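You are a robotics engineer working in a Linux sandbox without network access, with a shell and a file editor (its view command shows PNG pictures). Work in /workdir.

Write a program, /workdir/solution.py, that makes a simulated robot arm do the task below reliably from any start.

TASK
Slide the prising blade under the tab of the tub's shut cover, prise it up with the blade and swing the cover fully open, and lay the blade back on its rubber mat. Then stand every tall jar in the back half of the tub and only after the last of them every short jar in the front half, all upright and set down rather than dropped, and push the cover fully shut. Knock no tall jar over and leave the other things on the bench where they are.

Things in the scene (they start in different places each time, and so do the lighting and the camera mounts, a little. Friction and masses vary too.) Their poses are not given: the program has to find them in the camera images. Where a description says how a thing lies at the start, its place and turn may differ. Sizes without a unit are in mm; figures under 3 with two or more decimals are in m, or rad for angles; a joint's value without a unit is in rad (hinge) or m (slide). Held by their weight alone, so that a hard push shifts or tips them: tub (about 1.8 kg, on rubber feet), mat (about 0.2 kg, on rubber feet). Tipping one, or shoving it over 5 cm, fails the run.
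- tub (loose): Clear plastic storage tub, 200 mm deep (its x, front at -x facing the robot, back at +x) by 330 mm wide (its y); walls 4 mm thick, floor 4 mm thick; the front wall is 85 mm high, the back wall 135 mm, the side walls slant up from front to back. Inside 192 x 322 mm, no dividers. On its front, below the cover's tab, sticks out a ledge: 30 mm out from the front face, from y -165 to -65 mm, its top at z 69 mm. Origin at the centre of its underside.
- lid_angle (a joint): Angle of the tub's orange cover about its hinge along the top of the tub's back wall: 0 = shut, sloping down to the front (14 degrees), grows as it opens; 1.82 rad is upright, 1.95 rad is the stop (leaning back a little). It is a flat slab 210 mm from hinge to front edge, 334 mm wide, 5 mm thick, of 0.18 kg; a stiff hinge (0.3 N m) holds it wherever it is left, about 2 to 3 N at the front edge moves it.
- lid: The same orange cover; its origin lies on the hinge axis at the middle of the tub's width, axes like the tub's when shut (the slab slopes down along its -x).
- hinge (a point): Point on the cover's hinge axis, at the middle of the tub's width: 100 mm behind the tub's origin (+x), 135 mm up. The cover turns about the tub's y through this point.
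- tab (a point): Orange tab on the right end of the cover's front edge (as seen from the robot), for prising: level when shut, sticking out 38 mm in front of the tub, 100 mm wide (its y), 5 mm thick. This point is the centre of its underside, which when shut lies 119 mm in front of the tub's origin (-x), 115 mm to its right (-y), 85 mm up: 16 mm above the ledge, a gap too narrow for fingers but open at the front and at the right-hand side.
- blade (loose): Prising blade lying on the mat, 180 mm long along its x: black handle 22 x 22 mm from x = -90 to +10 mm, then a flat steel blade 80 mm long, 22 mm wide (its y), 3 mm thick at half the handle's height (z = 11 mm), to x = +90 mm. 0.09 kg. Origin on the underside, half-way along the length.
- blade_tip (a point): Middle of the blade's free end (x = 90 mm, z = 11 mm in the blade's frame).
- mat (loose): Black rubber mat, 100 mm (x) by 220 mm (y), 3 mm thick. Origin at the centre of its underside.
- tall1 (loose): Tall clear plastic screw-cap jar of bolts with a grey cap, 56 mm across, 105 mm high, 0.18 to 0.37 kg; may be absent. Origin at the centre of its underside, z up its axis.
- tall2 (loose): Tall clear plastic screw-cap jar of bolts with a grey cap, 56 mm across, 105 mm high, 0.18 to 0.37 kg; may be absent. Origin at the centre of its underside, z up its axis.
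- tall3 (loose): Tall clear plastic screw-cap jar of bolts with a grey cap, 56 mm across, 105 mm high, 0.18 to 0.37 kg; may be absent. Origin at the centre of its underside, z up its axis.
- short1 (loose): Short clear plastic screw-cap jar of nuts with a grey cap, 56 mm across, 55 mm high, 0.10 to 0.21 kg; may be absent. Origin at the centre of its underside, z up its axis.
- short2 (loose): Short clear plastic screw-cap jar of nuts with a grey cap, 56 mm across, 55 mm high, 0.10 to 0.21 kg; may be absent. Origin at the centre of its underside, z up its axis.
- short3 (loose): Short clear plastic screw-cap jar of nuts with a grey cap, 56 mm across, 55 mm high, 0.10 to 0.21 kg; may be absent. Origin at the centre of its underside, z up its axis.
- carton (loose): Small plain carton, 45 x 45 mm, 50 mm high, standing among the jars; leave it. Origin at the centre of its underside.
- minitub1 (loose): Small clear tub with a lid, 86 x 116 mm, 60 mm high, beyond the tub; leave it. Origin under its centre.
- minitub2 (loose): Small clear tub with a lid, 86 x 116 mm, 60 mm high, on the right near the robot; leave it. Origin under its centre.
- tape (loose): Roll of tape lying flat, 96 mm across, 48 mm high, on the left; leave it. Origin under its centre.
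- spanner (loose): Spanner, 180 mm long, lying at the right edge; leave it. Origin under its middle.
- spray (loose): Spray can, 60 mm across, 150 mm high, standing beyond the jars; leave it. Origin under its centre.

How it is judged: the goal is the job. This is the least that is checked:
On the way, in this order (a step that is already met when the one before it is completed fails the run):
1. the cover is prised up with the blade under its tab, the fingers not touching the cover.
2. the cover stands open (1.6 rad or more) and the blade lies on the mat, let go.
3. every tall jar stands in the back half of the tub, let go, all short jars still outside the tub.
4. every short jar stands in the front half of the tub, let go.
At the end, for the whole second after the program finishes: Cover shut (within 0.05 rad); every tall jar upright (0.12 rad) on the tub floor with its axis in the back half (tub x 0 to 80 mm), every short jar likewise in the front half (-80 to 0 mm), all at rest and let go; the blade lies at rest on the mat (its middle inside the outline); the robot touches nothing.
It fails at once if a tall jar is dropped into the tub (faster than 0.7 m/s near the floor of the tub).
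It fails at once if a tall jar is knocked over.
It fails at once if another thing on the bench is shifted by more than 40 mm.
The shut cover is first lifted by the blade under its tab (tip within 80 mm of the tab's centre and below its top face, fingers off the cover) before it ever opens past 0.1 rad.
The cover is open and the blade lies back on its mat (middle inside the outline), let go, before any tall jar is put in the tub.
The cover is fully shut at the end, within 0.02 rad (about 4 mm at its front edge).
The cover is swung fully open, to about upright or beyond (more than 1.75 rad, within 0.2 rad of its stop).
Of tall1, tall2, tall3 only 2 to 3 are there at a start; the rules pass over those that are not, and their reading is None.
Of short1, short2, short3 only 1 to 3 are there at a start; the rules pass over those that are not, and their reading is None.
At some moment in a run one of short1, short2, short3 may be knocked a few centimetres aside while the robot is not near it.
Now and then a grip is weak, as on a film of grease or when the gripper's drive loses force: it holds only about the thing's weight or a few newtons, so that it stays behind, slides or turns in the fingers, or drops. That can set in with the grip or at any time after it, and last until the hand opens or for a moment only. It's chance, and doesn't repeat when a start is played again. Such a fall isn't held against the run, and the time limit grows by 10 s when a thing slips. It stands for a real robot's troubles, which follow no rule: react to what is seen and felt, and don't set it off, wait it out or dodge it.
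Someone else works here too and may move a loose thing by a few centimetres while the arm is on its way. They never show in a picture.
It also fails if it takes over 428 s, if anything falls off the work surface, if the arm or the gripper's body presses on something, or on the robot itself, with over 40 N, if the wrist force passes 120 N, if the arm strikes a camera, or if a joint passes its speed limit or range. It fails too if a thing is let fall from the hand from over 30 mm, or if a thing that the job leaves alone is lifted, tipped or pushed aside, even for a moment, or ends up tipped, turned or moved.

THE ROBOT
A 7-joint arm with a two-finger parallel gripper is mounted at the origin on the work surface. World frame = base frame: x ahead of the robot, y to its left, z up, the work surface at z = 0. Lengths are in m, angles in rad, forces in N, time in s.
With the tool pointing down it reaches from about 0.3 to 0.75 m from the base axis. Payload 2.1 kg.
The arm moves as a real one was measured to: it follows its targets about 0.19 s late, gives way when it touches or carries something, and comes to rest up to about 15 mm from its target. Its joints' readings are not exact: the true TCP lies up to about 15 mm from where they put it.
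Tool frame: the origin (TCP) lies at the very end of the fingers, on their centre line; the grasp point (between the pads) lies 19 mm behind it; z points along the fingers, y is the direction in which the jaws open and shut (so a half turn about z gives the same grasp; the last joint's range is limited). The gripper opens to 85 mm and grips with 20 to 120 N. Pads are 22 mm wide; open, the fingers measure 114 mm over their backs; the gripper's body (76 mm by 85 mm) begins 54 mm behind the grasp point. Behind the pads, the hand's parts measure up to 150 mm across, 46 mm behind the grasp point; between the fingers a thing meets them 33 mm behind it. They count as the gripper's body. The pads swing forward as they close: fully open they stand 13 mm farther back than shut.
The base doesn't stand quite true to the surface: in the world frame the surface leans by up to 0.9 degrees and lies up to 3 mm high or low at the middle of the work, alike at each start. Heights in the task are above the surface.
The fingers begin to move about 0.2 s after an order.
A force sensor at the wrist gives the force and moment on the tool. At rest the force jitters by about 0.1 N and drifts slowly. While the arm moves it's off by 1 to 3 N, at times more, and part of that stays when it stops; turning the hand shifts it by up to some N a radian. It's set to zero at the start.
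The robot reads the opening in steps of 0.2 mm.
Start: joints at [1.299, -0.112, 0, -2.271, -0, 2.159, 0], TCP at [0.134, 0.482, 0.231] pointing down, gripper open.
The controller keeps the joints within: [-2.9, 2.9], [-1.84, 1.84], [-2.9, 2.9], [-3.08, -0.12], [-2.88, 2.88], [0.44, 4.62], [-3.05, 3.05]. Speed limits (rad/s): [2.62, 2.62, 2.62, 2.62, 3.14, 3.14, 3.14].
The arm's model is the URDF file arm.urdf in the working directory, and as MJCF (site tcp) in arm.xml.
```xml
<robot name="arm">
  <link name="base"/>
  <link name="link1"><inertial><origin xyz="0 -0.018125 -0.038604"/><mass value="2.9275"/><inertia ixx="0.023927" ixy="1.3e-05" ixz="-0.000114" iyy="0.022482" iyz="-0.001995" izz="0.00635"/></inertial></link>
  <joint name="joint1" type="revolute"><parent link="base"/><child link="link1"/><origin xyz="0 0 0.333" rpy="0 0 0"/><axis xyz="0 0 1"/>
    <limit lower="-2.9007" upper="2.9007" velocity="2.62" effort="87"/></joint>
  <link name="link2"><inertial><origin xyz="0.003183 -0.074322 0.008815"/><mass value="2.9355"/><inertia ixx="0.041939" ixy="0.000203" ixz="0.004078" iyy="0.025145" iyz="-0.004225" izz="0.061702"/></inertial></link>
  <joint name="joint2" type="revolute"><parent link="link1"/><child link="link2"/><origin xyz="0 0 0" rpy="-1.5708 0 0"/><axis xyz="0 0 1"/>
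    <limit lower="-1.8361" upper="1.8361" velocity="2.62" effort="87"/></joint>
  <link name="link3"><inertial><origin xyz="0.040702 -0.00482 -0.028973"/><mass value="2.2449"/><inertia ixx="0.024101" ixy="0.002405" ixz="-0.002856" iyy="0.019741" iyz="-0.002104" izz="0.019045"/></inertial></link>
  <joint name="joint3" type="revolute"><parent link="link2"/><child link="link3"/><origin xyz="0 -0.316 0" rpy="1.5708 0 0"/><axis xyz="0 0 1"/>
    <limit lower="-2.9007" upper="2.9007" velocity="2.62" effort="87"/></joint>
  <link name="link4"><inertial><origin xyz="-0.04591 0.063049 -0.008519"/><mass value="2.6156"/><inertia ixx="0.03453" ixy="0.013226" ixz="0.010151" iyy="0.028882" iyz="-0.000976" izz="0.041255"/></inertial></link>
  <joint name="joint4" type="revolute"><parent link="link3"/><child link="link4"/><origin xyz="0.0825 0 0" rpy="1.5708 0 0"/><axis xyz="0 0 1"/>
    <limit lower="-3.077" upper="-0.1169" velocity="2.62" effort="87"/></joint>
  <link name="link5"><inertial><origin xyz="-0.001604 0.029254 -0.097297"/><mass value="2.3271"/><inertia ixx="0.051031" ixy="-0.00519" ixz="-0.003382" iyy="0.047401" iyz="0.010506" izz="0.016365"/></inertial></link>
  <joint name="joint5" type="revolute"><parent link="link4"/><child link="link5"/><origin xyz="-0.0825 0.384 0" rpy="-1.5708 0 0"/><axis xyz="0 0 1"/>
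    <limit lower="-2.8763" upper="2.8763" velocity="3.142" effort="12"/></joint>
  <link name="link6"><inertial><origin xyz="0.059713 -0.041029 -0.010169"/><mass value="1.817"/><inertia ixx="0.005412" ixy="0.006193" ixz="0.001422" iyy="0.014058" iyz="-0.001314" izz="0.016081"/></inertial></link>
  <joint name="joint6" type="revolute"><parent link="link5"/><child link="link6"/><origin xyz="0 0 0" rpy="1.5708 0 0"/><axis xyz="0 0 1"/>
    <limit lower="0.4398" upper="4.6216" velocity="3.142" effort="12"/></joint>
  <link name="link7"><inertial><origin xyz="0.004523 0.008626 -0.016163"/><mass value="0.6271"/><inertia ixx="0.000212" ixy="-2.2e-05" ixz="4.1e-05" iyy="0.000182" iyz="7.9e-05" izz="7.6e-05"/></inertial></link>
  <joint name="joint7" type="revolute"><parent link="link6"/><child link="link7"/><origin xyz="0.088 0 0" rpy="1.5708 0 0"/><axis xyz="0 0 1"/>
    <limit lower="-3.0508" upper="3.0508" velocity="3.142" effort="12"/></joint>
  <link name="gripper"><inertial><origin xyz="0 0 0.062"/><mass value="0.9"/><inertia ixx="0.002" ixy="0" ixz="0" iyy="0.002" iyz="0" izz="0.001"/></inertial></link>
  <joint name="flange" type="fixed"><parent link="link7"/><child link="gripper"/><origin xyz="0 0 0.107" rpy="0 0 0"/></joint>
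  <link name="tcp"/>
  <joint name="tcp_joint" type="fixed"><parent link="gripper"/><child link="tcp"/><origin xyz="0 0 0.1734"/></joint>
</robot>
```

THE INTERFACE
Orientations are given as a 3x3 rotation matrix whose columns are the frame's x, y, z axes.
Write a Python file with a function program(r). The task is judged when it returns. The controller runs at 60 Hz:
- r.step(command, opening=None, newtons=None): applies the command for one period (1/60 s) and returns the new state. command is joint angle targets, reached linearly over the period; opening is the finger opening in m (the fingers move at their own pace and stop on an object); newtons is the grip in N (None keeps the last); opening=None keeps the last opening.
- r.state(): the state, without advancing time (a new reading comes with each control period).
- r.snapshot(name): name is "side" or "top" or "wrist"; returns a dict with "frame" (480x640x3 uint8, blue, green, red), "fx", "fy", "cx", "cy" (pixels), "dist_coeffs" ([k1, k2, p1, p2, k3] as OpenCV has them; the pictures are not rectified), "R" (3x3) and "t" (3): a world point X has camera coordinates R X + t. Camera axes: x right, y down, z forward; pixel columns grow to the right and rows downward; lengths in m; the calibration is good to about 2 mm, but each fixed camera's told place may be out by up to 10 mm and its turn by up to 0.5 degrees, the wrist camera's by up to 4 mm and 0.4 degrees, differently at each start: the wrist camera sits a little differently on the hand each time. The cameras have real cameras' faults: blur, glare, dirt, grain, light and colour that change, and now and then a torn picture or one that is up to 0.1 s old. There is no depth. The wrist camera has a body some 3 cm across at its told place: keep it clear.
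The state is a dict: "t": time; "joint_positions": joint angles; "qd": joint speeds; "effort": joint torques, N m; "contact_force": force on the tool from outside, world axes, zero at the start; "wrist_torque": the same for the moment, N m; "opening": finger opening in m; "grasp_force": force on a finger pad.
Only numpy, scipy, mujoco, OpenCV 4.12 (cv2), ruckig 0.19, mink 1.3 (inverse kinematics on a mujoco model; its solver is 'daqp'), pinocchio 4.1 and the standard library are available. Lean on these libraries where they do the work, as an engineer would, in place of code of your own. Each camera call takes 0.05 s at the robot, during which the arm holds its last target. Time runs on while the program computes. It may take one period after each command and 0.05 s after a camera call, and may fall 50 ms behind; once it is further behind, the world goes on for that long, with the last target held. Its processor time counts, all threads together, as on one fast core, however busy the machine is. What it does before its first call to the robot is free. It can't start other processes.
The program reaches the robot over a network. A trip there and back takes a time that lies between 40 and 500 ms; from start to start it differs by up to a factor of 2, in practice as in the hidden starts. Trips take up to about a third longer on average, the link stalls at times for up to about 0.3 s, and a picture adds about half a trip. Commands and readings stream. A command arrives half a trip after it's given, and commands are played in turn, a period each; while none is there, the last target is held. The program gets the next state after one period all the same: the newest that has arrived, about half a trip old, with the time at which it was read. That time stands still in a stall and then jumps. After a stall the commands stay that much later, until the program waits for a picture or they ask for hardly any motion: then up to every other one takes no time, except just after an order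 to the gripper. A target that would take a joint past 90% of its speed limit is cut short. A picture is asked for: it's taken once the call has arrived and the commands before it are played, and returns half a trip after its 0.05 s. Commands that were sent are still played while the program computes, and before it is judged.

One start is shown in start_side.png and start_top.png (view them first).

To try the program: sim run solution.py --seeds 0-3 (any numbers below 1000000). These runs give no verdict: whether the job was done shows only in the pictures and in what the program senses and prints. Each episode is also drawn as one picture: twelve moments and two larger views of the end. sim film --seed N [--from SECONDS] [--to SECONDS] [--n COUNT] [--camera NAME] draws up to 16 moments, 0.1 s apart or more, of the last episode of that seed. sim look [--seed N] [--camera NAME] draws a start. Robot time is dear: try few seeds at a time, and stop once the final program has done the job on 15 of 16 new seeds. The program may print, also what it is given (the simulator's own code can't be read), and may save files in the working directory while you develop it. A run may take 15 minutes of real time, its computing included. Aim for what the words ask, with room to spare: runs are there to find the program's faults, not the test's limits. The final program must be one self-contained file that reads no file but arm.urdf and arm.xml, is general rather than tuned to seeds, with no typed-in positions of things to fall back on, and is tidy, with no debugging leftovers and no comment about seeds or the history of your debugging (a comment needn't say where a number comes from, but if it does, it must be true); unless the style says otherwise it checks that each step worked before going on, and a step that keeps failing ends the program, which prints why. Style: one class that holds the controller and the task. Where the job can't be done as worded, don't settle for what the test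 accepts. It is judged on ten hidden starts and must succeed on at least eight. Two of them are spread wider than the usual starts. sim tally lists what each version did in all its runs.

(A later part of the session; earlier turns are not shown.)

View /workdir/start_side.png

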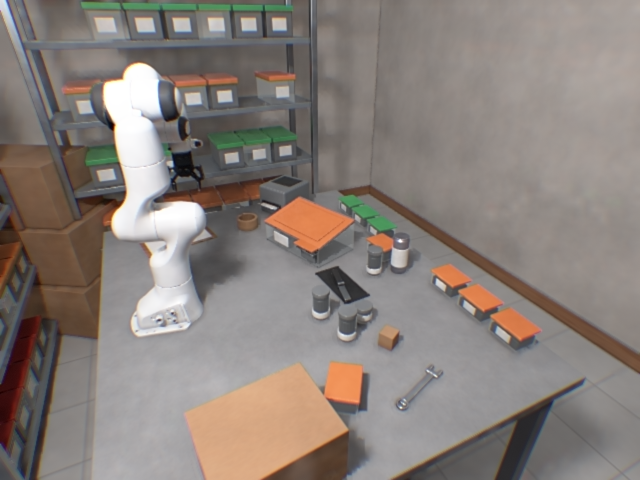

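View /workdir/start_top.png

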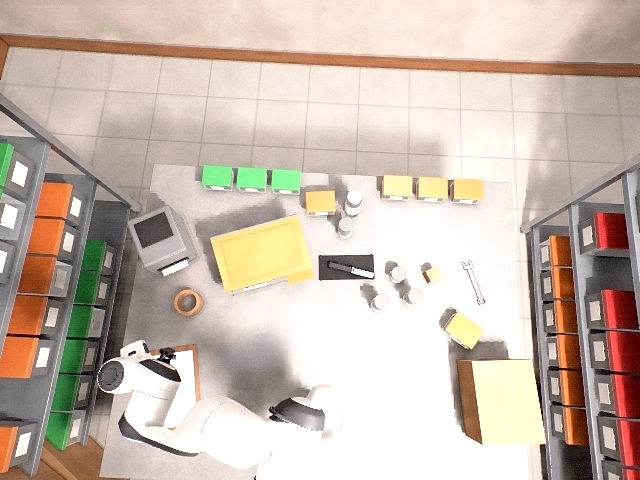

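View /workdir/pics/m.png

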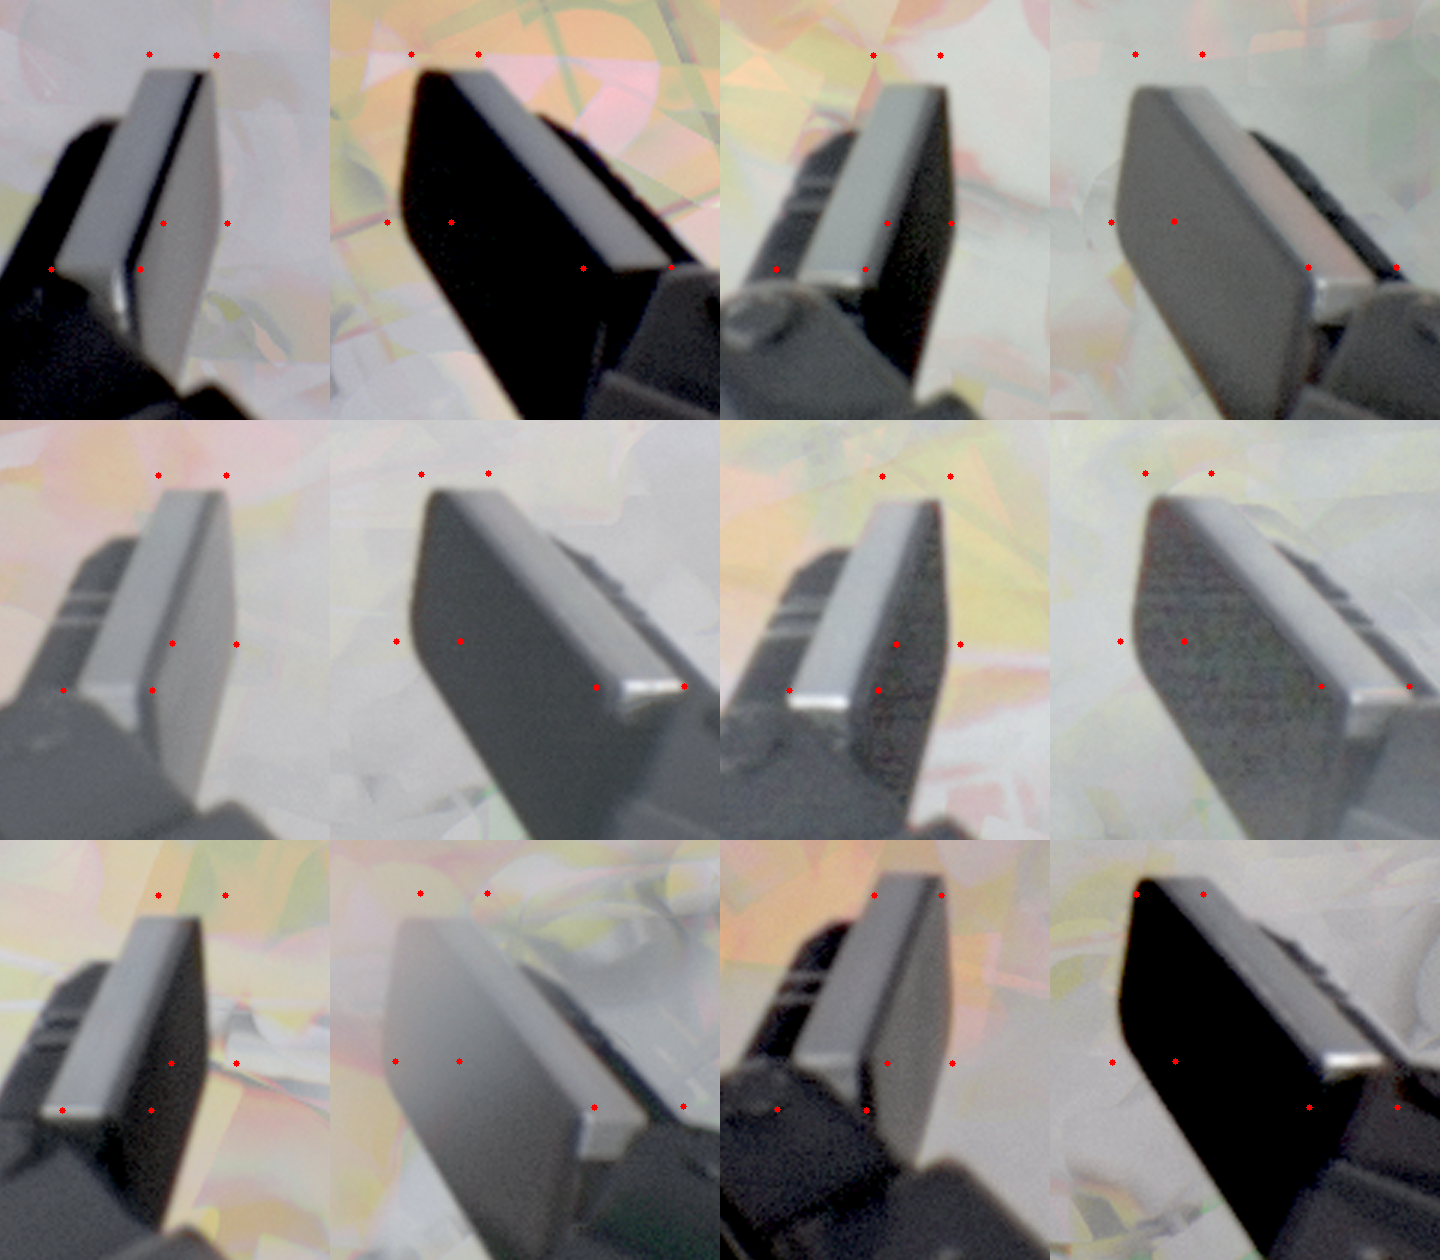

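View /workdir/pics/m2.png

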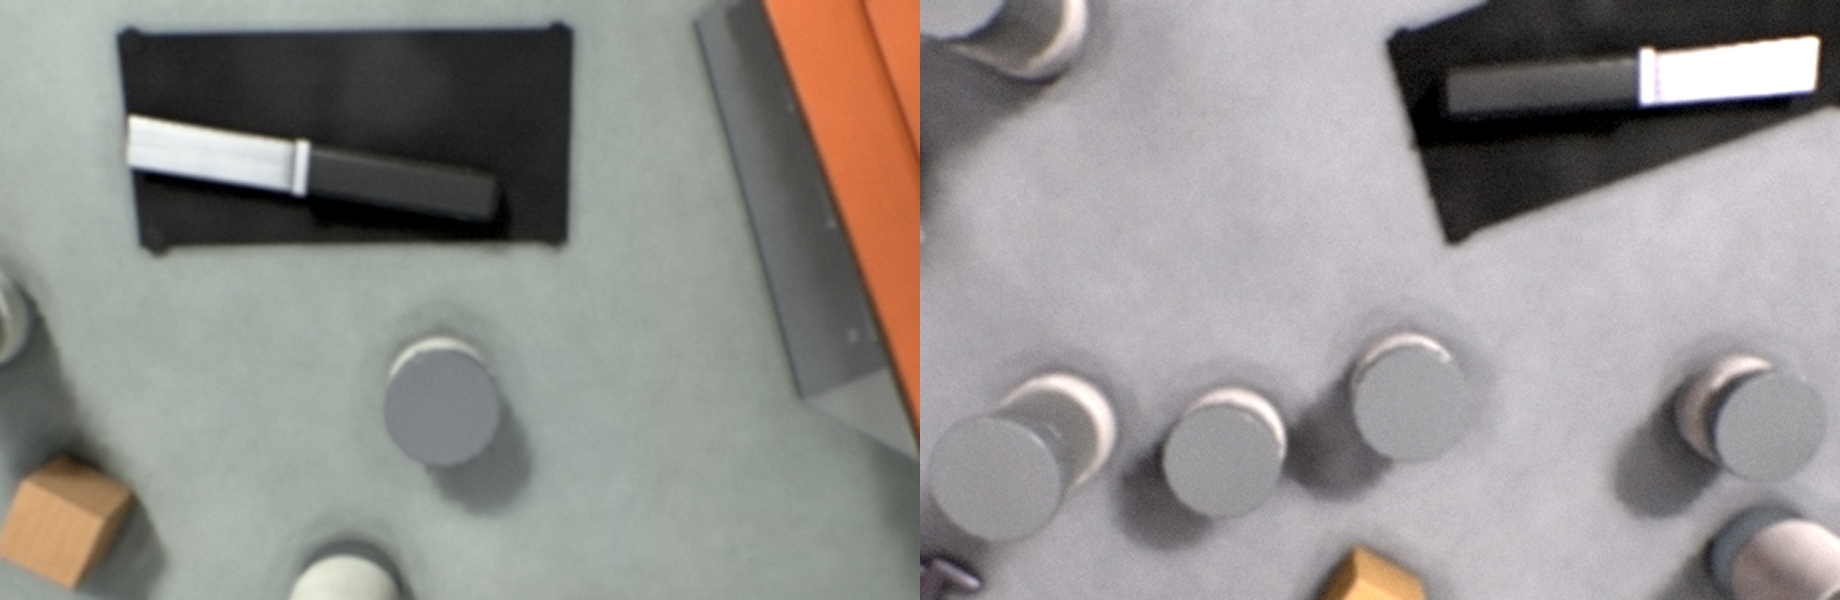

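```bash
cd /workdir; cat > dev/vis.py <<'E'
from types import SimpleNamespace

import cv2
import numpy as np
from scipy.optimize import least_squares

JAR_RADIUS, TALL, SHORT = 0.028, 0.105, 0.055
CAN_HEIGHT = 0.150
HINGE = np.array([0.100, 0.0, 0.135])
SLOPE = np.arctan2(0.050, 0.200)

def rot_z(a):
    c, s = np.cos(a), np.sin(a)
    return np.array([[c, -s, 0], [s, c, 0], [0, 0, 1.0]])


def rot_y(a):
    c, s = np.cos(a), np.sin(a)
    return np.array([[c, 0, s], [0, 1.0, 0], [-s, 0, c]])


def placed(pose, points):
    """Points of a thing's own frame in the world; a pose is (x, y, z, yaw)."""
    return np.asarray(points, float) @ rot_z(pose[3]).T + pose[:3]


def edges(corners, step, closed=False):
    """Samples along a polyline, as an array of (point, point a little farther along)."""
    corners = np.asarray(corners, float)
    samples = []
    for a, b in zip(corners, np.roll(corners, -1, 0) if closed else corners[1:]):
        length = np.linalg.norm(b - a)
        n = max(2, int(length / step))
        points = a + np.outer((np.arange(n) + 1) / (n + 1), b - a)
        samples.append(np.stack([points, points + (b - a) * 1e-4 / length], 1))
    return np.concatenate(samples)


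def box_edges(x0, x1, half_width, z, step):
    return edges([(x0, -half_width, z), (x1, -half_width, z), (x1, half_width, z), (x0, half_width, z)], step, True)


def ring_edges(radius):
    angles = np.linspace(0, 2 * np.pi, 72, endpoint=False)[:, None] + [0, 0.004]
    return radius * np.stack([np.cos(angles), np.sin(angles), 0 * angles], -1)


CAP_EDGES = ring_edges(JAR_RADIUS)
MAT_EDGES = box_edges(-0.05, 0.05, 0.11, 0.003, 0.008)
STEEL_EDGES = np.concatenate([
    edges([(0.02, -0.011, 0.0125), (0.09, -0.011, 0.0125), (0.09, 0.011, 0.0125), (0.02, 0.011, 0.0125)], 0.0025)])
HANDLE_EDGES = edges([(0.0, -0.011, 0.02), (-0.09, -0.011, 0.02), (-0.09, 0.011, 0.02), (0.0, 0.011, 0.02)], 0.005)
BLADE_EDGES = np.concatenate([STEEL_EDGES, HANDLE_EDGES])
PAD_EDGES = np.concatenate([
    edges(np.array(line) * (1, side, 1), 0.001) for side in (1, -1) for line in (
        [(-0.011, 0.0502, -0.023), (-0.011, 0.0502, -0.015)],
        [(-0.011, 0.0495, -0.0132), (-0.011, 0.0435, -0.0132)],
        [(-0.009, 0.0427, -0.0132), (0.008, 0.0427, -0.0132)],
        [(0.011, 0.0427, -0.017), (0.011, 0.0427, -0.035)])])
COVER_CORNERS = np.array([(0.099, -0.167, 0.140), (-0.100, -0.167, 0.090), (-0.138, -0.165, 0.090), (-0.138, -0.065, 0.090),
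                          (-0.104, -0.065, 0.090), (-0.104, 0.167, 0.089), (0.099, 0.167, 0.140)])
COVER_EDGES = edges(COVER_CORNERS, 0.006, True)


def swung(points, angle):
    """Points of the shut cover, in the tub's frame, once the cover is opened by an angle."""
    return (np.asarray(points, float) - HINGE) @ rot_y(angle).T + HINGE


def make_view(shot, hidden=None):
    K = np.array([[shot["fx"], 0, shot["cx"]], [0, shot["fy"], shot["cy"]], [0, 0, 1.0]])
    frame = cv2.undistort(shot["frame"], K, np.asarray(shot["dist_coeffs"], float))
    image = np.log(cv2.GaussianBlur(frame.astype(np.float32), (0, 0), 1.0) + 0.15 * frame.mean() + 1)
    valid = np.zeros(frame.shape[:2], np.uint8)
    valid[8:-8, 8:-8] = 1
    if hidden is not None:
        cv2.fillPoly(valid, [np.array(hidden)], 0)
    return SimpleNamespace(K=K, R=np.array(shot["R"]), t=np.array(shot["t"]), frame=frame, image=image, valid=valid)


def project(view, points):
    p = (points @ view.R.T + view.t) @ view.K.T
    return p[..., :2] / np.maximum(p[..., 2:], 1e-3)


def sample(image, pixels):
    pixels = np.clip(pixels, -1e3, 1e4).astype(np.float32)
    return cv2.remap(image, pixels[..., 0], pixels[..., 1], cv2.INTER_LINEAR)


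def make_grid(centre, half, cell):
    n = (2 * np.ceil(np.ones(2) * half / cell) + 1).astype(int)
    return SimpleNamespace(origin=np.asarray(centre[:2]) - cell * (n // 2), cell=cell, size=(int(n[0]), int(n[1])))


def flatten(view, image, grid, z):
    """The image as a map of the level plane at height z: columns along x, rows along y."""
    plane = np.array([[grid.cell, 0, grid.origin[0]], [0, grid.cell, grid.origin[1]], [0, 0, z]])
    H = view.K @ (view.R @ plane + np.outer(view.t, [0, 0, 1]))
    return cv2.warpPerspective(image, H, grid.size, flags=cv2.INTER_LINEAR | cv2.WARP_INVERSE_MAP)


def mosaic(views, grid, z, measure):
    """The mean over the views of measure(flattened picture)."""
    total, count = 0, 0
    for view in views:
        seen = cv2.erode(flatten(view, view.valid, grid, z), np.ones((3, 3))).astype(np.float32)[..., None]
        total = total + seen * np.atleast_3d(measure(flatten(view, view.image, grid, z)))
        count = count + seen
    return total / np.maximum(count, 1)


def edge_directions(image):
    """Edge direction as a doubled angle; faint edges count almost as much as strong ones."""
    gx, gy = cv2.Sobel(image, -1, 1, 0, scale=0.125), cv2.Sobel(image, -1, 0, 1, scale=0.125)
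    mean = np.full((1, 3), 1 / 3, np.float32)
    xx, yy, xy = (cv2.transform(g, mean) for g in (gx * gx, gy * gy, gx * gy))
    norm = 0.5 * (xx + yy + cv2.blur(xx + yy, (5, 5))) + 0.008 ** 2
    return np.dstack([(xx - yy) / norm, 2 * xy / norm])


def redness(image):
    return image[..., 2] - 0.5 * (image[..., 0] + image[..., 1])


def outline_match(field, grid, outline, yaw=0.0):
    """How well an outline, turned by yaw, lies along the edges at each cell of the grid."""
    outline = outline[..., :2] @ rot_z(yaw)[:2, :2].T
    along = outline[:, 1] - outline[:, 0]
    angle = 2 * np.arctan2(along[:, 1], along[:, 0]) + np.pi
    cells = np.round(outline[:, 0] / grid.cell).astype(int)
    n = np.abs(cells).max()
    score = 0
    for channel, weight in enumerate((np.cos(angle), np.sin(angle))):
        kernel = np.zeros((2 * n + 1, 2 * n + 1), np.float32)
        np.add.at(kernel, (cells[:, 1] + n, cells[:, 0] + n), weight / len(cells))
        score = score + cv2.filter2D(field[..., channel], -1, kernel, borderType=cv2.BORDER_CONSTANT)
    return score


def peak(score, grid):
    _, best, _, cell = cv2.minMaxLoc(score)
    return best, grid.origin + grid.cell * np.array(cell)


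def fit_outline(views, outline, start, spread, reaches=(8, 4, 2)):
    """Fits the parameters of outline(parameters) to the edges in the views.

    Returns the parameters and the share of the visible outline that lies on an edge."""
    start, params = np.array(start, float), np.array(start, float)
    for reach in reaches:
        offsets = np.arange(-reach - 1, reach + 1.1, 0.5)
        matches, visible = [], 0
        for view in views:
            pixels = project(view, outline(params))
            along = pixels[:, 1] - pixels[:, 0]
            along /= np.linalg.norm(along, axis=1, keepdims=True) + 1e-12
            normal = along[:, ::-1] * (1, -1)
            line = pixels[:, :1] + offsets[:, None] * normal[:, None]
            seen = sample(view.valid, line).min(1) > 0
            profile = sum(sample(view.image, line + k * along[:, None]) for k in (-2, 0, 2)) / 3
            slope = np.sqrt(np.mean((profile[:, 2:] - profile[:, :-2]) ** 2, 2))
            left, mid, right = slope[:, :-2], slope[:, 1:-1], slope[:, 2:]
            ridge = (mid > left) & (mid >= right) & (mid > 0.004)
            merit = ridge * np.sqrt(mid) * np.exp(-(offsets[2:-2] / reach) ** 2)
            at = np.arange(len(merit)), merit.argmax(1)
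            shift = offsets[2:-2][at[1]] + 0.25 * (left - right)[at] / np.minimum((left - 2 * mid + right)[at], -1e-9)
            keep = seen & (merit[at] > 0)
            weight = np.minimum(mid[at] / 0.015, 1)[keep]
            matches.append((view, keep, normal[keep], (pixels[:, 0] + shift[:, None] * normal)[keep], weight))
            visible += seen.sum()

        def misses(p):
            points = outline(p)[:, 0]
            return np.concatenate([((project(v, points[k]) - e) * n).sum(1) for v, k, n, e, _ in matches])

        weights = np.concatenate([m[4] for m in matches])
        if len(weights) < 10:
            return start, 0.0
        params = least_squares(lambda p: np.r_[weights * misses(p), (p - start) / spread], params, x_scale=spread,
                               loss="cauchy", f_scale=reach / 3, max_nfev=8).x
    return params, float((weights * (np.abs(misses(params)) < 1.2)).sum() / visible)
E
cat > dev/t1.py <<'E'
import pickle,sys,time
sys.path.insert(0,'dev')
from vis import *
from survey import fk
np.set_printoptions(precision=4,suppress=True,linewidth=200)
HID=[(0,480),(0,395),(130,375),(205,308),(258,308),(262,420),(300,450),(500,450),(470,390),(478,308),(545,308),(640,370),(640,480)]
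def load(k):
    log,p=pickle.load(open(f'data/sv{k}.pkl','rb'))
    W=[a for a in p if a['name']=='wrist' and a['state']['opening']>.08]
    raw=make_view(W[0]); pp,R=fk(W[0]['state']['joint_positions'])
    raw.image=np.median([make_view(a).image for a in W[:7]],0)
    sh,sup=fit_outline([raw],lambda p:(PAD_EDGES+p)@R.T+pp,np.zeros(3),np.full(3,.003),(16,12,6,3))
    V=[]
    for a in W:
        v=make_view(a,HID); pp,R=fk(a['state']['joint_positions']); v.t=v.t+v.R@R@sh; V.append(v)
    return V,sh,sup
if __name__=='__main__':
  out=[]
  for k in range(6):
    V,sh,sup=load(k); print(k,'mount',sh,sup)
    g=make_grid((.45,-.1),np.array([.4,.62]),.0025); row=[]
    t=time.process_time()
    for h in (SHORT,TALL,CAN_HEIGHT):
        f=mosaic(V,g,h,edge_directions); s=outline_match(f,g,CAP_EDGES)
        row.append(np.clip(s*400,0,255).astype(np.uint8).T[::-1,::-1].copy())
        for i in range(7):
            b,xy=peak(s,g); cv2.circle(s,tuple(np.round((xy-g.origin)/g.cell).astype(int)),16,0,-1)
            if b<.25: break
            p,su=fit_outline(V,lambda p:CAP_EDGES+p,[*xy,h],np.array([.01,.01,.02]),(4,3,2))
            ind=[fit_outline([v],lambda p:CAP_EDGES+p,p,np.array([.01,.01,.02]),(4,3,2)) for v in V]
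            ind=np.array([a for a,b_ in ind if b_>.5])
            print('  ',h,round(b,2),p,round(su,2),len(ind),ind.mean(0)-p if len(ind) else'',ind.std(0) if len(ind) else '')
    out.append(np.hstack(row))
  cv2.imwrite('pics/m.png',np.vstack(out))
E
python dev/t1.py
```

View /workdir/pics/m.png

```text
0 mount [ 0.0004  0.0001 -0.0025] 0.6428571428571429
   0.055 0.76 [ 0.4017 -0.4645  0.0561] 0.51 2 [-0.0024  0.0023  0.0165] [0.0002 0.0018 0.0118]
   0.055 0.58 [ 0.6134 -0.2562  0.0576] 0.41 3 [-0.0026  0.0003  0.0033] [0.0013 0.0017 0.0025]
   0.055 0.57 [ 0.2923 -0.3376  0.055 ] 0.36 3 [0.0027 0.0027 0.007 ] [0.0041 0.0022 0.0084]
   0.055 0.56 [ 0.6721 -0.3386  0.059 ] 0.37 1 [-0.0015  0.0001  0.0024] [0. 0. 0.]
   0.055 0.54 [0.4227 0.4861 0.0618] 0.51 1 [ 0.0004  0.0012 -0.0026] [0. 0. 0.]
   0.055 0.5 [ 0.6317 -0.3589  0.0519] 0.34 2 [ 0.0087 -0.0073 -0.0118] [0.0078 0.0067 0.0185]
   0.055 0.49 [ 0.8628 -0.2774  0.0259] 0.6 1 [ 0.0025 -0.0003 -0.0023] [0. 0. 0.]
   0.105 0.85 [0.3994 0.4477 0.1299] 0.75 1 [-0.0004 -0.0007  0.0011] [0. 0. 0.]
   0.105 0.55 [ 0.5221 -0.2705  0.1072] 0.44 4 [-0.0007  0.003   0.005 ] [0.0007 0.0021 0.0061]
   0.105 0.52 [0.3087 0.2825 0.1052] 0.47 2 [-0.0001  0.001  -0.0084] [0.0003 0.0001 0.007 ]
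   0.105 0.49 [0.394  0.4276 0.1091] 0.54 0  
   0.105 0.49 [ 0.7741 -0.2822  0.1193] 0.52 1 [-0.0008 -0.0001  0.0008] [0. 0. 0.]
   0.105 0.47 [0.3415 0.4872 0.1026] 0.41 1 [ 0.0024  0.0009 -0.0029] [0. 0. 0.]
   0.105 0.44 [0.1529 0.4854 0.1051] 0.25 0  
   0.15 0.95 [0.3989 0.4468 0.1313] 0.79 1 [ 0.0001  0.0002 -0.0004] [0. 0. 0.]
   0.15 0.74 [0.3601 0.3944 0.162 ] 0.62 1 [ 0.0001 -0.0002  0.0001] [0. 0. 0.]
   0.15 0.59 [0.327  0.4764 0.1541] 0.32 1 [-0.0052 -0.0025  0.0068] [0. 0. 0.]
   0.15 0.53 [0.2902 0.4576 0.149 ] 0.37 0  
   0.15 0.51 [ 0.756  -0.2667  0.1387] 0.43 0  
   0.15 0.47 [0.4746 0.5007 0.1279] 0.65 1 [ 0.0004  0.0005 -0.0008] [0. 0. 0.]
   0.15 0.47 [ 0.2484 -0.4004  0.1462] 0.35 0  
1 mount [ 0.0017  0.0013 -0.0003] 0.7346938775510204
   0.055 0.61 [0.3984 0.4799 0.058 ] 0.41 0  
   0.055 0.55 [ 0.6823 -0.2902  0.0557] 0.31 3 [ 0.0075 -0.0039 -0.0145] [0.0108 0.0053 0.0185]
   0.055 0.5 [ 0.7343 -0.1485  0.0482] 0.41 3 [-0.0014  0.0019  0.0032] [0.001  0.0033 0.0017]
   0.055 0.39 [0.1889 0.4791 0.0576] 0.22 0  
   0.055 0.39 [ 0.8183 -0.1589  0.0558] 0.36 1 [-0.0246  0.0045  0.0329] [0. 0. 0.]
   0.055 0.36 [ 0.3125 -0.3869  0.0546] 0.26 2 [0.0017 0.0002 0.0222] [0.0001 0.0036 0.0184]
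   0.055 0.36 [0.8352 0.1776 0.0531] 0.47 0  
   0.105 0.7 [0.4029 0.451  0.1023] 0.36 0  
   0.105 0.64 [ 0.5655 -0.3175  0.1096] 0.46 6 [-0.0026  0.0011  0.0049] [0.0052 0.0054 0.008 ]
   0.105 0.61 [ 0.315  -0.3899  0.1069] 0.37 6 [0.0011 0.0031 0.0076] [0.0033 0.002  0.0029]
   0.105 0.57 [ 0.7829 -0.1505  0.1228] 0.41 2 [-0.0166  0.0029  0.0129] [0.0139 0.0039 0.0186]
   0.105 0.56 [ 0.8243 -0.0975  0.0971] 0.43 1 [ 0.0051 -0.0013 -0.0053] [0. 0. 0.]
   0.105 0.44 [0.7964 0.166  0.1042] 0.45 1 [ 0.0001  0.0004 -0.0009] [0. 0. 0.]
   0.105 0.4 [0.7945 0.2853 0.1009] 0.37 1 [-0.0008 -0.0005  0.0005] [0. 0. 0.]
   0.15 0.98 [ 0.7512 -0.1437  0.1553] 0.76 4 [-0.0002  0.0008 -0.0025] [0.0018 0.002  0.0051]
   0.15 0.67 [0.392  0.4462 0.1486] 0.6 1 [-0.0004 -0.001   0.0024] [0. 0. 0.]
   0.15 0.55 [ 0.7842 -0.0966  0.1474] 0.4 0  
   0.15 0.44 [0.6925 0.2877 0.1567] 0.27 0  
   0.15 0.42 [0.7548 0.2364 0.1528] 0.46 2 [ 0.0085  0.002  -0.0102] [0.0047 0.0041 0.0035]
   0.15 0.41 [0.2122 0.4438 0.1528] 0.22 0  
   0.15 0.37 [ 0.7581 -0.2752  0.1461] 0.28 1 [ 0.0072 -0.0003 -0.0095] [0. 0. 0.]
2 mount [ 0.0005  0.001  -0.002 ] 0.5204081632653061
   0.055 0.5 [ 0.8066 -0.092   0.0599] 0.44 2 [-0.0153 -0.0007  0.0193] [0.009  0.0005 0.0088]
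   0.055 0.48 [ 0.5717 -0.1812  0.055 ] 0.33 3 [ 0.0043  0.0013 -0.0115] [0.0081 0.0026 0.021 ]
   0.055 0.45 [0.8356 0.1769 0.0476] 0.54 1 [-0.0018 -0.0004  0.0022] [0. 0. 0.]
   0.055 0.44 [ 0.4736 -0.2459  0.0541] 0.29 7 [-0.0072 -0.0015  0.0165] [0.0071 0.0019 0.0082]
   0.055 0.39 [0.1868 0.4763 0.0572] 0.22 0  
   0.055 0.38 [0.2619 0.4679 0.0427] 0.25 0  
   0.055 0.36 [ 0.0922 -0.2972  0.0648] 0.24 0  
   0.105 0.53 [ 0.8218 -0.0919  0.1135] 0.56 2 [-0.012  -0.0002  0.0141] [0.0088 0.0002 0.0096]
   0.105 0.47 [ 0.3536 -0.3343  0.1054] 0.3 5 [-0.0019 -0.0014  0.0076] [0.0019 0.0034 0.0055]
   0.105 0.46 [ 0.7677 -0.0921  0.1084] 0.37 2 [ 0.0029  0.0006 -0.0045] [0.0057 0.0016 0.0073]
   0.105 0.45 [ 0.5394 -0.3524  0.1092] 0.3 6 [-0.0091  0.0037  0.012 ] [0.005  0.0021 0.0038]
   0.105 0.43 [0.676  0.4868 0.1041] 0.5 1 [ 0.0016  0.0024 -0.003 ] [0. 0. 0.]
   0.105 0.4 [0.2742 0.4479 0.1034] 0.27 0  
   0.105 0.4 [0.7821 0.1632 0.1071] 0.34 0  
   0.15 0.93 [ 0.8277 -0.0916  0.1508] 0.97 1 [-0.0004  0.      0.0005] [0. 0. 0.]
   0.15 0.73 [0.375  0.5078 0.1434] 1.0 1 [ 0.      0.0001 -0.0001] [0. 0. 0.]
   0.15 0.56 [0.2737 0.4786 0.1499] 0.37 0  
   0.15 0.48 [0.3826 0.464  0.153 ] 0.42 1 [-0.0048 -0.0115  0.029 ] [0. 0. 0.]
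   0.15 0.45 [0.2896 0.4179 0.1651] 0.34 0  
   0.15 0.41 [ 0.7428 -0.0927  0.145 ] 0.28 1 [ 0.0123  0.0005 -0.0193] [0. 0. 0.]
   0.15 0.41 [0.5763 0.4049 0.1542] 0.38 0  
3 mount [ 0.001   0.0005 -0.001 ] 0.7244897959183674
   0.055 0.58 [ 0.8012 -0.0917  0.0465] 0.56 3 [ 0.001  -0.0004 -0.0022] [0.0024 0.0005 0.0038]
   0.055 0.48 [ 0.6406 -0.0935  0.0571] 0.5 5 [-0.0005  0.0024 -0.    ] [0.0064 0.0045 0.0165]
   0.055 0.48 [ 0.3554 -0.3599  0.0578] 0.38 5 [-0.0024  0.0021  0.0128] [0.0011 0.0023 0.0123]
   0.055 0.46 [ 0.6708 -0.2953  0.059 ] 0.39 2 [-0.0113  0.0084  0.022 ] [0.0007 0.005  0.005 ]
   0.055 0.43 [0.1896 0.4748 0.0584] 0.23 0  
   0.055 0.42 [0.878  0.1827 0.0191] 0.61 1 [ 0.0065  0.0025 -0.0075] [0. 0. 0.]
   0.055 0.41 [0.4208 0.5115 0.0525] 0.49 1 [ 0.0011  0.0033 -0.0065] [0. 0. 0.]
   0.105 0.58 [0.4175 0.4927 0.0949] 0.47 0  
   0.105 0.45 [0.2015 0.4573 0.1055] 0.22 0  
   0.105 0.43 [ 0.773  -0.0907  0.1008] 0.41 1 [-0.0134  0.0002  0.0182] [0. 0. 0.]
   0.105 0.42 [ 0.5397 -0.2163  0.1069] 0.33 3 [-0.0046 -0.0009  0.0109] [0.0031 0.0002 0.0045]
   0.105 0.42 [ 0.5006 -0.4078  0.1023] 0.31 3 [-0.0049 -0.0002  0.0117] [0.0046 0.002  0.0041]
   0.105 0.41 [ 0.8119 -0.0889  0.1238] 0.63 2 [-0.0055  0.0001  0.0066] [0.0042 0.     0.0044]
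   0.105 0.39 [0.5401 0.5086 0.0887] 0.59 1 [ 0.0005  0.0005 -0.0007] [0. 0. 0.]
   0.15 0.79 [ 0.8226 -0.0886  0.1552] 0.97 1 [ 0.0001  0.     -0.0002] [0. 0. 0.]
   0.15 0.78 [0.4087 0.48   0.1486] 0.69 1 [-0.0002 -0.0005  0.0011] [0. 0. 0.]
   0.15 0.48 [0.2121 0.4421 0.1461] 0.21 0  
   0.15 0.41 [ 0.1853 -0.5732  0.144 ] 0.26 0  
   0.15 0.4 [ 0.7388 -0.093   0.1447] 0.39 2 [ 0.0042 -0.0002 -0.0049] [0.0014 0.0002 0.0006]
   0.15 0.39 [0.7004 0.2822 0.1496] 0.41 0  
   0.15 0.35 [0.7544 0.1549 0.1454] 0.44 1 [ 0.0017 -0.0038  0.0013] [0. 0. 0.]
4 mount [ 0.0014  0.0019 -0.002 ] 0.5102040816326531
   0.055 0.55 [0.3736 0.4615 0.0611] 0.39 0  
   0.055 0.51 [ 0.7907 -0.1054  0.056 ] 0.38 2 [-0.0131 -0.      0.0199] [0.0149 0.0015 0.0197]
   0.055 0.5 [ 0.6118 -0.1915  0.0547] 0.4 6 [-0.0057  0.0025  0.012 ] [0.0047 0.0031 0.0081]
   0.055 0.44 [ 0.5374 -0.2483  0.053 ] 0.27 0  
   0.055 0.44 [0.5559 0.5233 0.0484] 0.57 1 [ 0.0015  0.0016 -0.0036] [0. 0. 0.]
   0.055 0.42 [0.6498 0.421  0.0567] 0.34 0  
   0.055 0.4 [ 0.2737 -0.6479  0.0502] 0.4 3 [ 0.0021  0.0001 -0.0025] [0.0021 0.0093 0.0172]
   0.105 0.71 [0.3757 0.4368 0.0951] 0.59 1 [-0.0011 -0.0014  0.0032] [0. 0. 0.]
   0.105 0.45 [ 0.8396 -0.1108  0.1099] 0.45 2 [-0.0193  0.0033  0.0243] [0.0105 0.002  0.0153]
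   0.105 0.44 [ 0.5709 -0.3344  0.1056] 0.3 5 [-0.0054  0.0003  0.0069] [0.0055 0.0074 0.0165]
   0.105 0.44 [ 0.4943 -0.4226  0.1045] 0.39 3 [-0.0101  0.0015  0.021 ] [0.0037 0.0012 0.0026]
   0.105 0.44 [0.7873 0.1622 0.1063] 0.34 0  
   0.105 0.44 [ 0.3974 -0.4029  0.1106] 0.32 7 [-0.0007  0.0022  0.007 ] [0.0026 0.0031 0.0071]
   0.105 0.43 [0.6266 0.398  0.1083] 0.47 2 [-0.0002  0.0003  0.0004] [0.0051 0.0055 0.0086]
   0.15 1.19 [ 0.8032 -0.1043  0.1585] 0.87 2 [ 0.0053 -0.     -0.0057] [0.005  0.0002 0.0056]
   0.15 0.7 [0.3831 0.4046 0.1467] 0.65 1 [-0.0002  0.0014 -0.0023] [0. 0. 0.]
   0.15 0.5 [0.7566 0.1545 0.139 ] 0.41 1 [-0.0027 -0.0007  0.0032] [0. 0. 0.]
   0.15 0.45 [0.2107 0.4456 0.1449] 0.24 0  
   0.15 0.4 [0.7415 0.2343 0.1532] 0.42 1 [ 0.0009 -0.0038 -0.0009] [0. 0. 0.]
   0.15 0.4 [ 0.7552 -0.0162  0.1582] 0.19 0  
   0.15 0.37 [0.364  0.4396 0.1477] 0.34 0  
5 mount [-0.0024  0.0008  0.0007] 0.6530612244897959
   0.055 0.65 [0.4094 0.4668 0.0606] 0.5 1 [-0.004  -0.0065  0.016 ] [0. 0. 0.]
   0.055 0.55 [ 0.6845 -0.1143  0.0578] 0.37 6 [-0.0039  0.0004  0.0028] [0.0041 0.0012 0.0088]
   0.055 0.55 [ 0.5679 -0.3599  0.0528] 0.4 6 [-0.0064  0.0004  0.0095] [0.0074 0.0015 0.0123]
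   0.055 0.54 [ 0.5867 -0.2676  0.0546] 0.34 4 [-0.0077  0.0008  0.0209] [0.0034 0.0018 0.0136]
   0.055 0.45 [ 0.6857 -0.3366  0.0557] 0.29 1 [ 0.0001 -0.0071  0.0009] [0. 0. 0.]
   0.055 0.43 [0.4766 0.4796 0.0658] 0.26 0  
   0.055 0.38 [0.6839 0.4247 0.0532] 0.33 1 [-0.0014 -0.0024  0.0026] [0. 0. 0.]
   0.105 0.76 [ 0.7783 -0.1229  0.1547] 0.8 2 [ 0.001   0.0001 -0.0011] [0.0042 0.0003 0.0052]
   0.105 0.63 [0.4009 0.465  0.0955] 0.49 1 [-0.0011  0.0068 -0.0106] [0. 0. 0.]
   0.105 0.57 [ 0.3437 -0.3501  0.1064] 0.33 8 [-0.0012  0.0018  0.0052] [0.0037 0.0033 0.0064]
   0.105 0.51 [ 0.5224 -0.4381  0.1044] 0.43 4 [-0.0042  0.0002  0.0101] [0.0063 0.0022 0.0104]
   0.105 0.42 [0.4714 0.4574 0.1009] 0.33 0  
   0.105 0.41 [0.6486 0.3994 0.1074] 0.44 1 [-0.0134 -0.0286  0.0325] [0. 0. 0.]
   0.105 0.41 [0.2011 0.4603 0.1048] 0.23 0  
   0.15 1.09 [ 0.7773 -0.1226  0.1557] 0.87 2 [ 0.0013 -0.0001 -0.0013] [0.0036 0.0002 0.0045]
   0.15 0.8 [0.3931 0.4584 0.1449] 0.68 1 [ 0.0002  0.0004 -0.0008] [0. 0. 0.]
   0.15 0.46 [0.2963 0.4835 0.1561] 0.34 0  
   0.15 0.45 [0.6302 0.4804 0.1432] 0.61 2 [0.0005 0.0005 0.0004] [0.0002 0.0004 0.0005]
   0.15 0.43 [0.4022 0.4212 0.1426] 0.38 0  
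   0.15 0.43 [0.4804 0.507  0.1444] 0.45 1 [ 0.0043  0.0287 -0.0303] [0. 0. 0.]
   0.15 0.43 [ 0.7362 -0.2506  0.1503] 0.37 2 [-0.0007 -0.0017  0.0001] [0.009  0.0018 0.0096]
```

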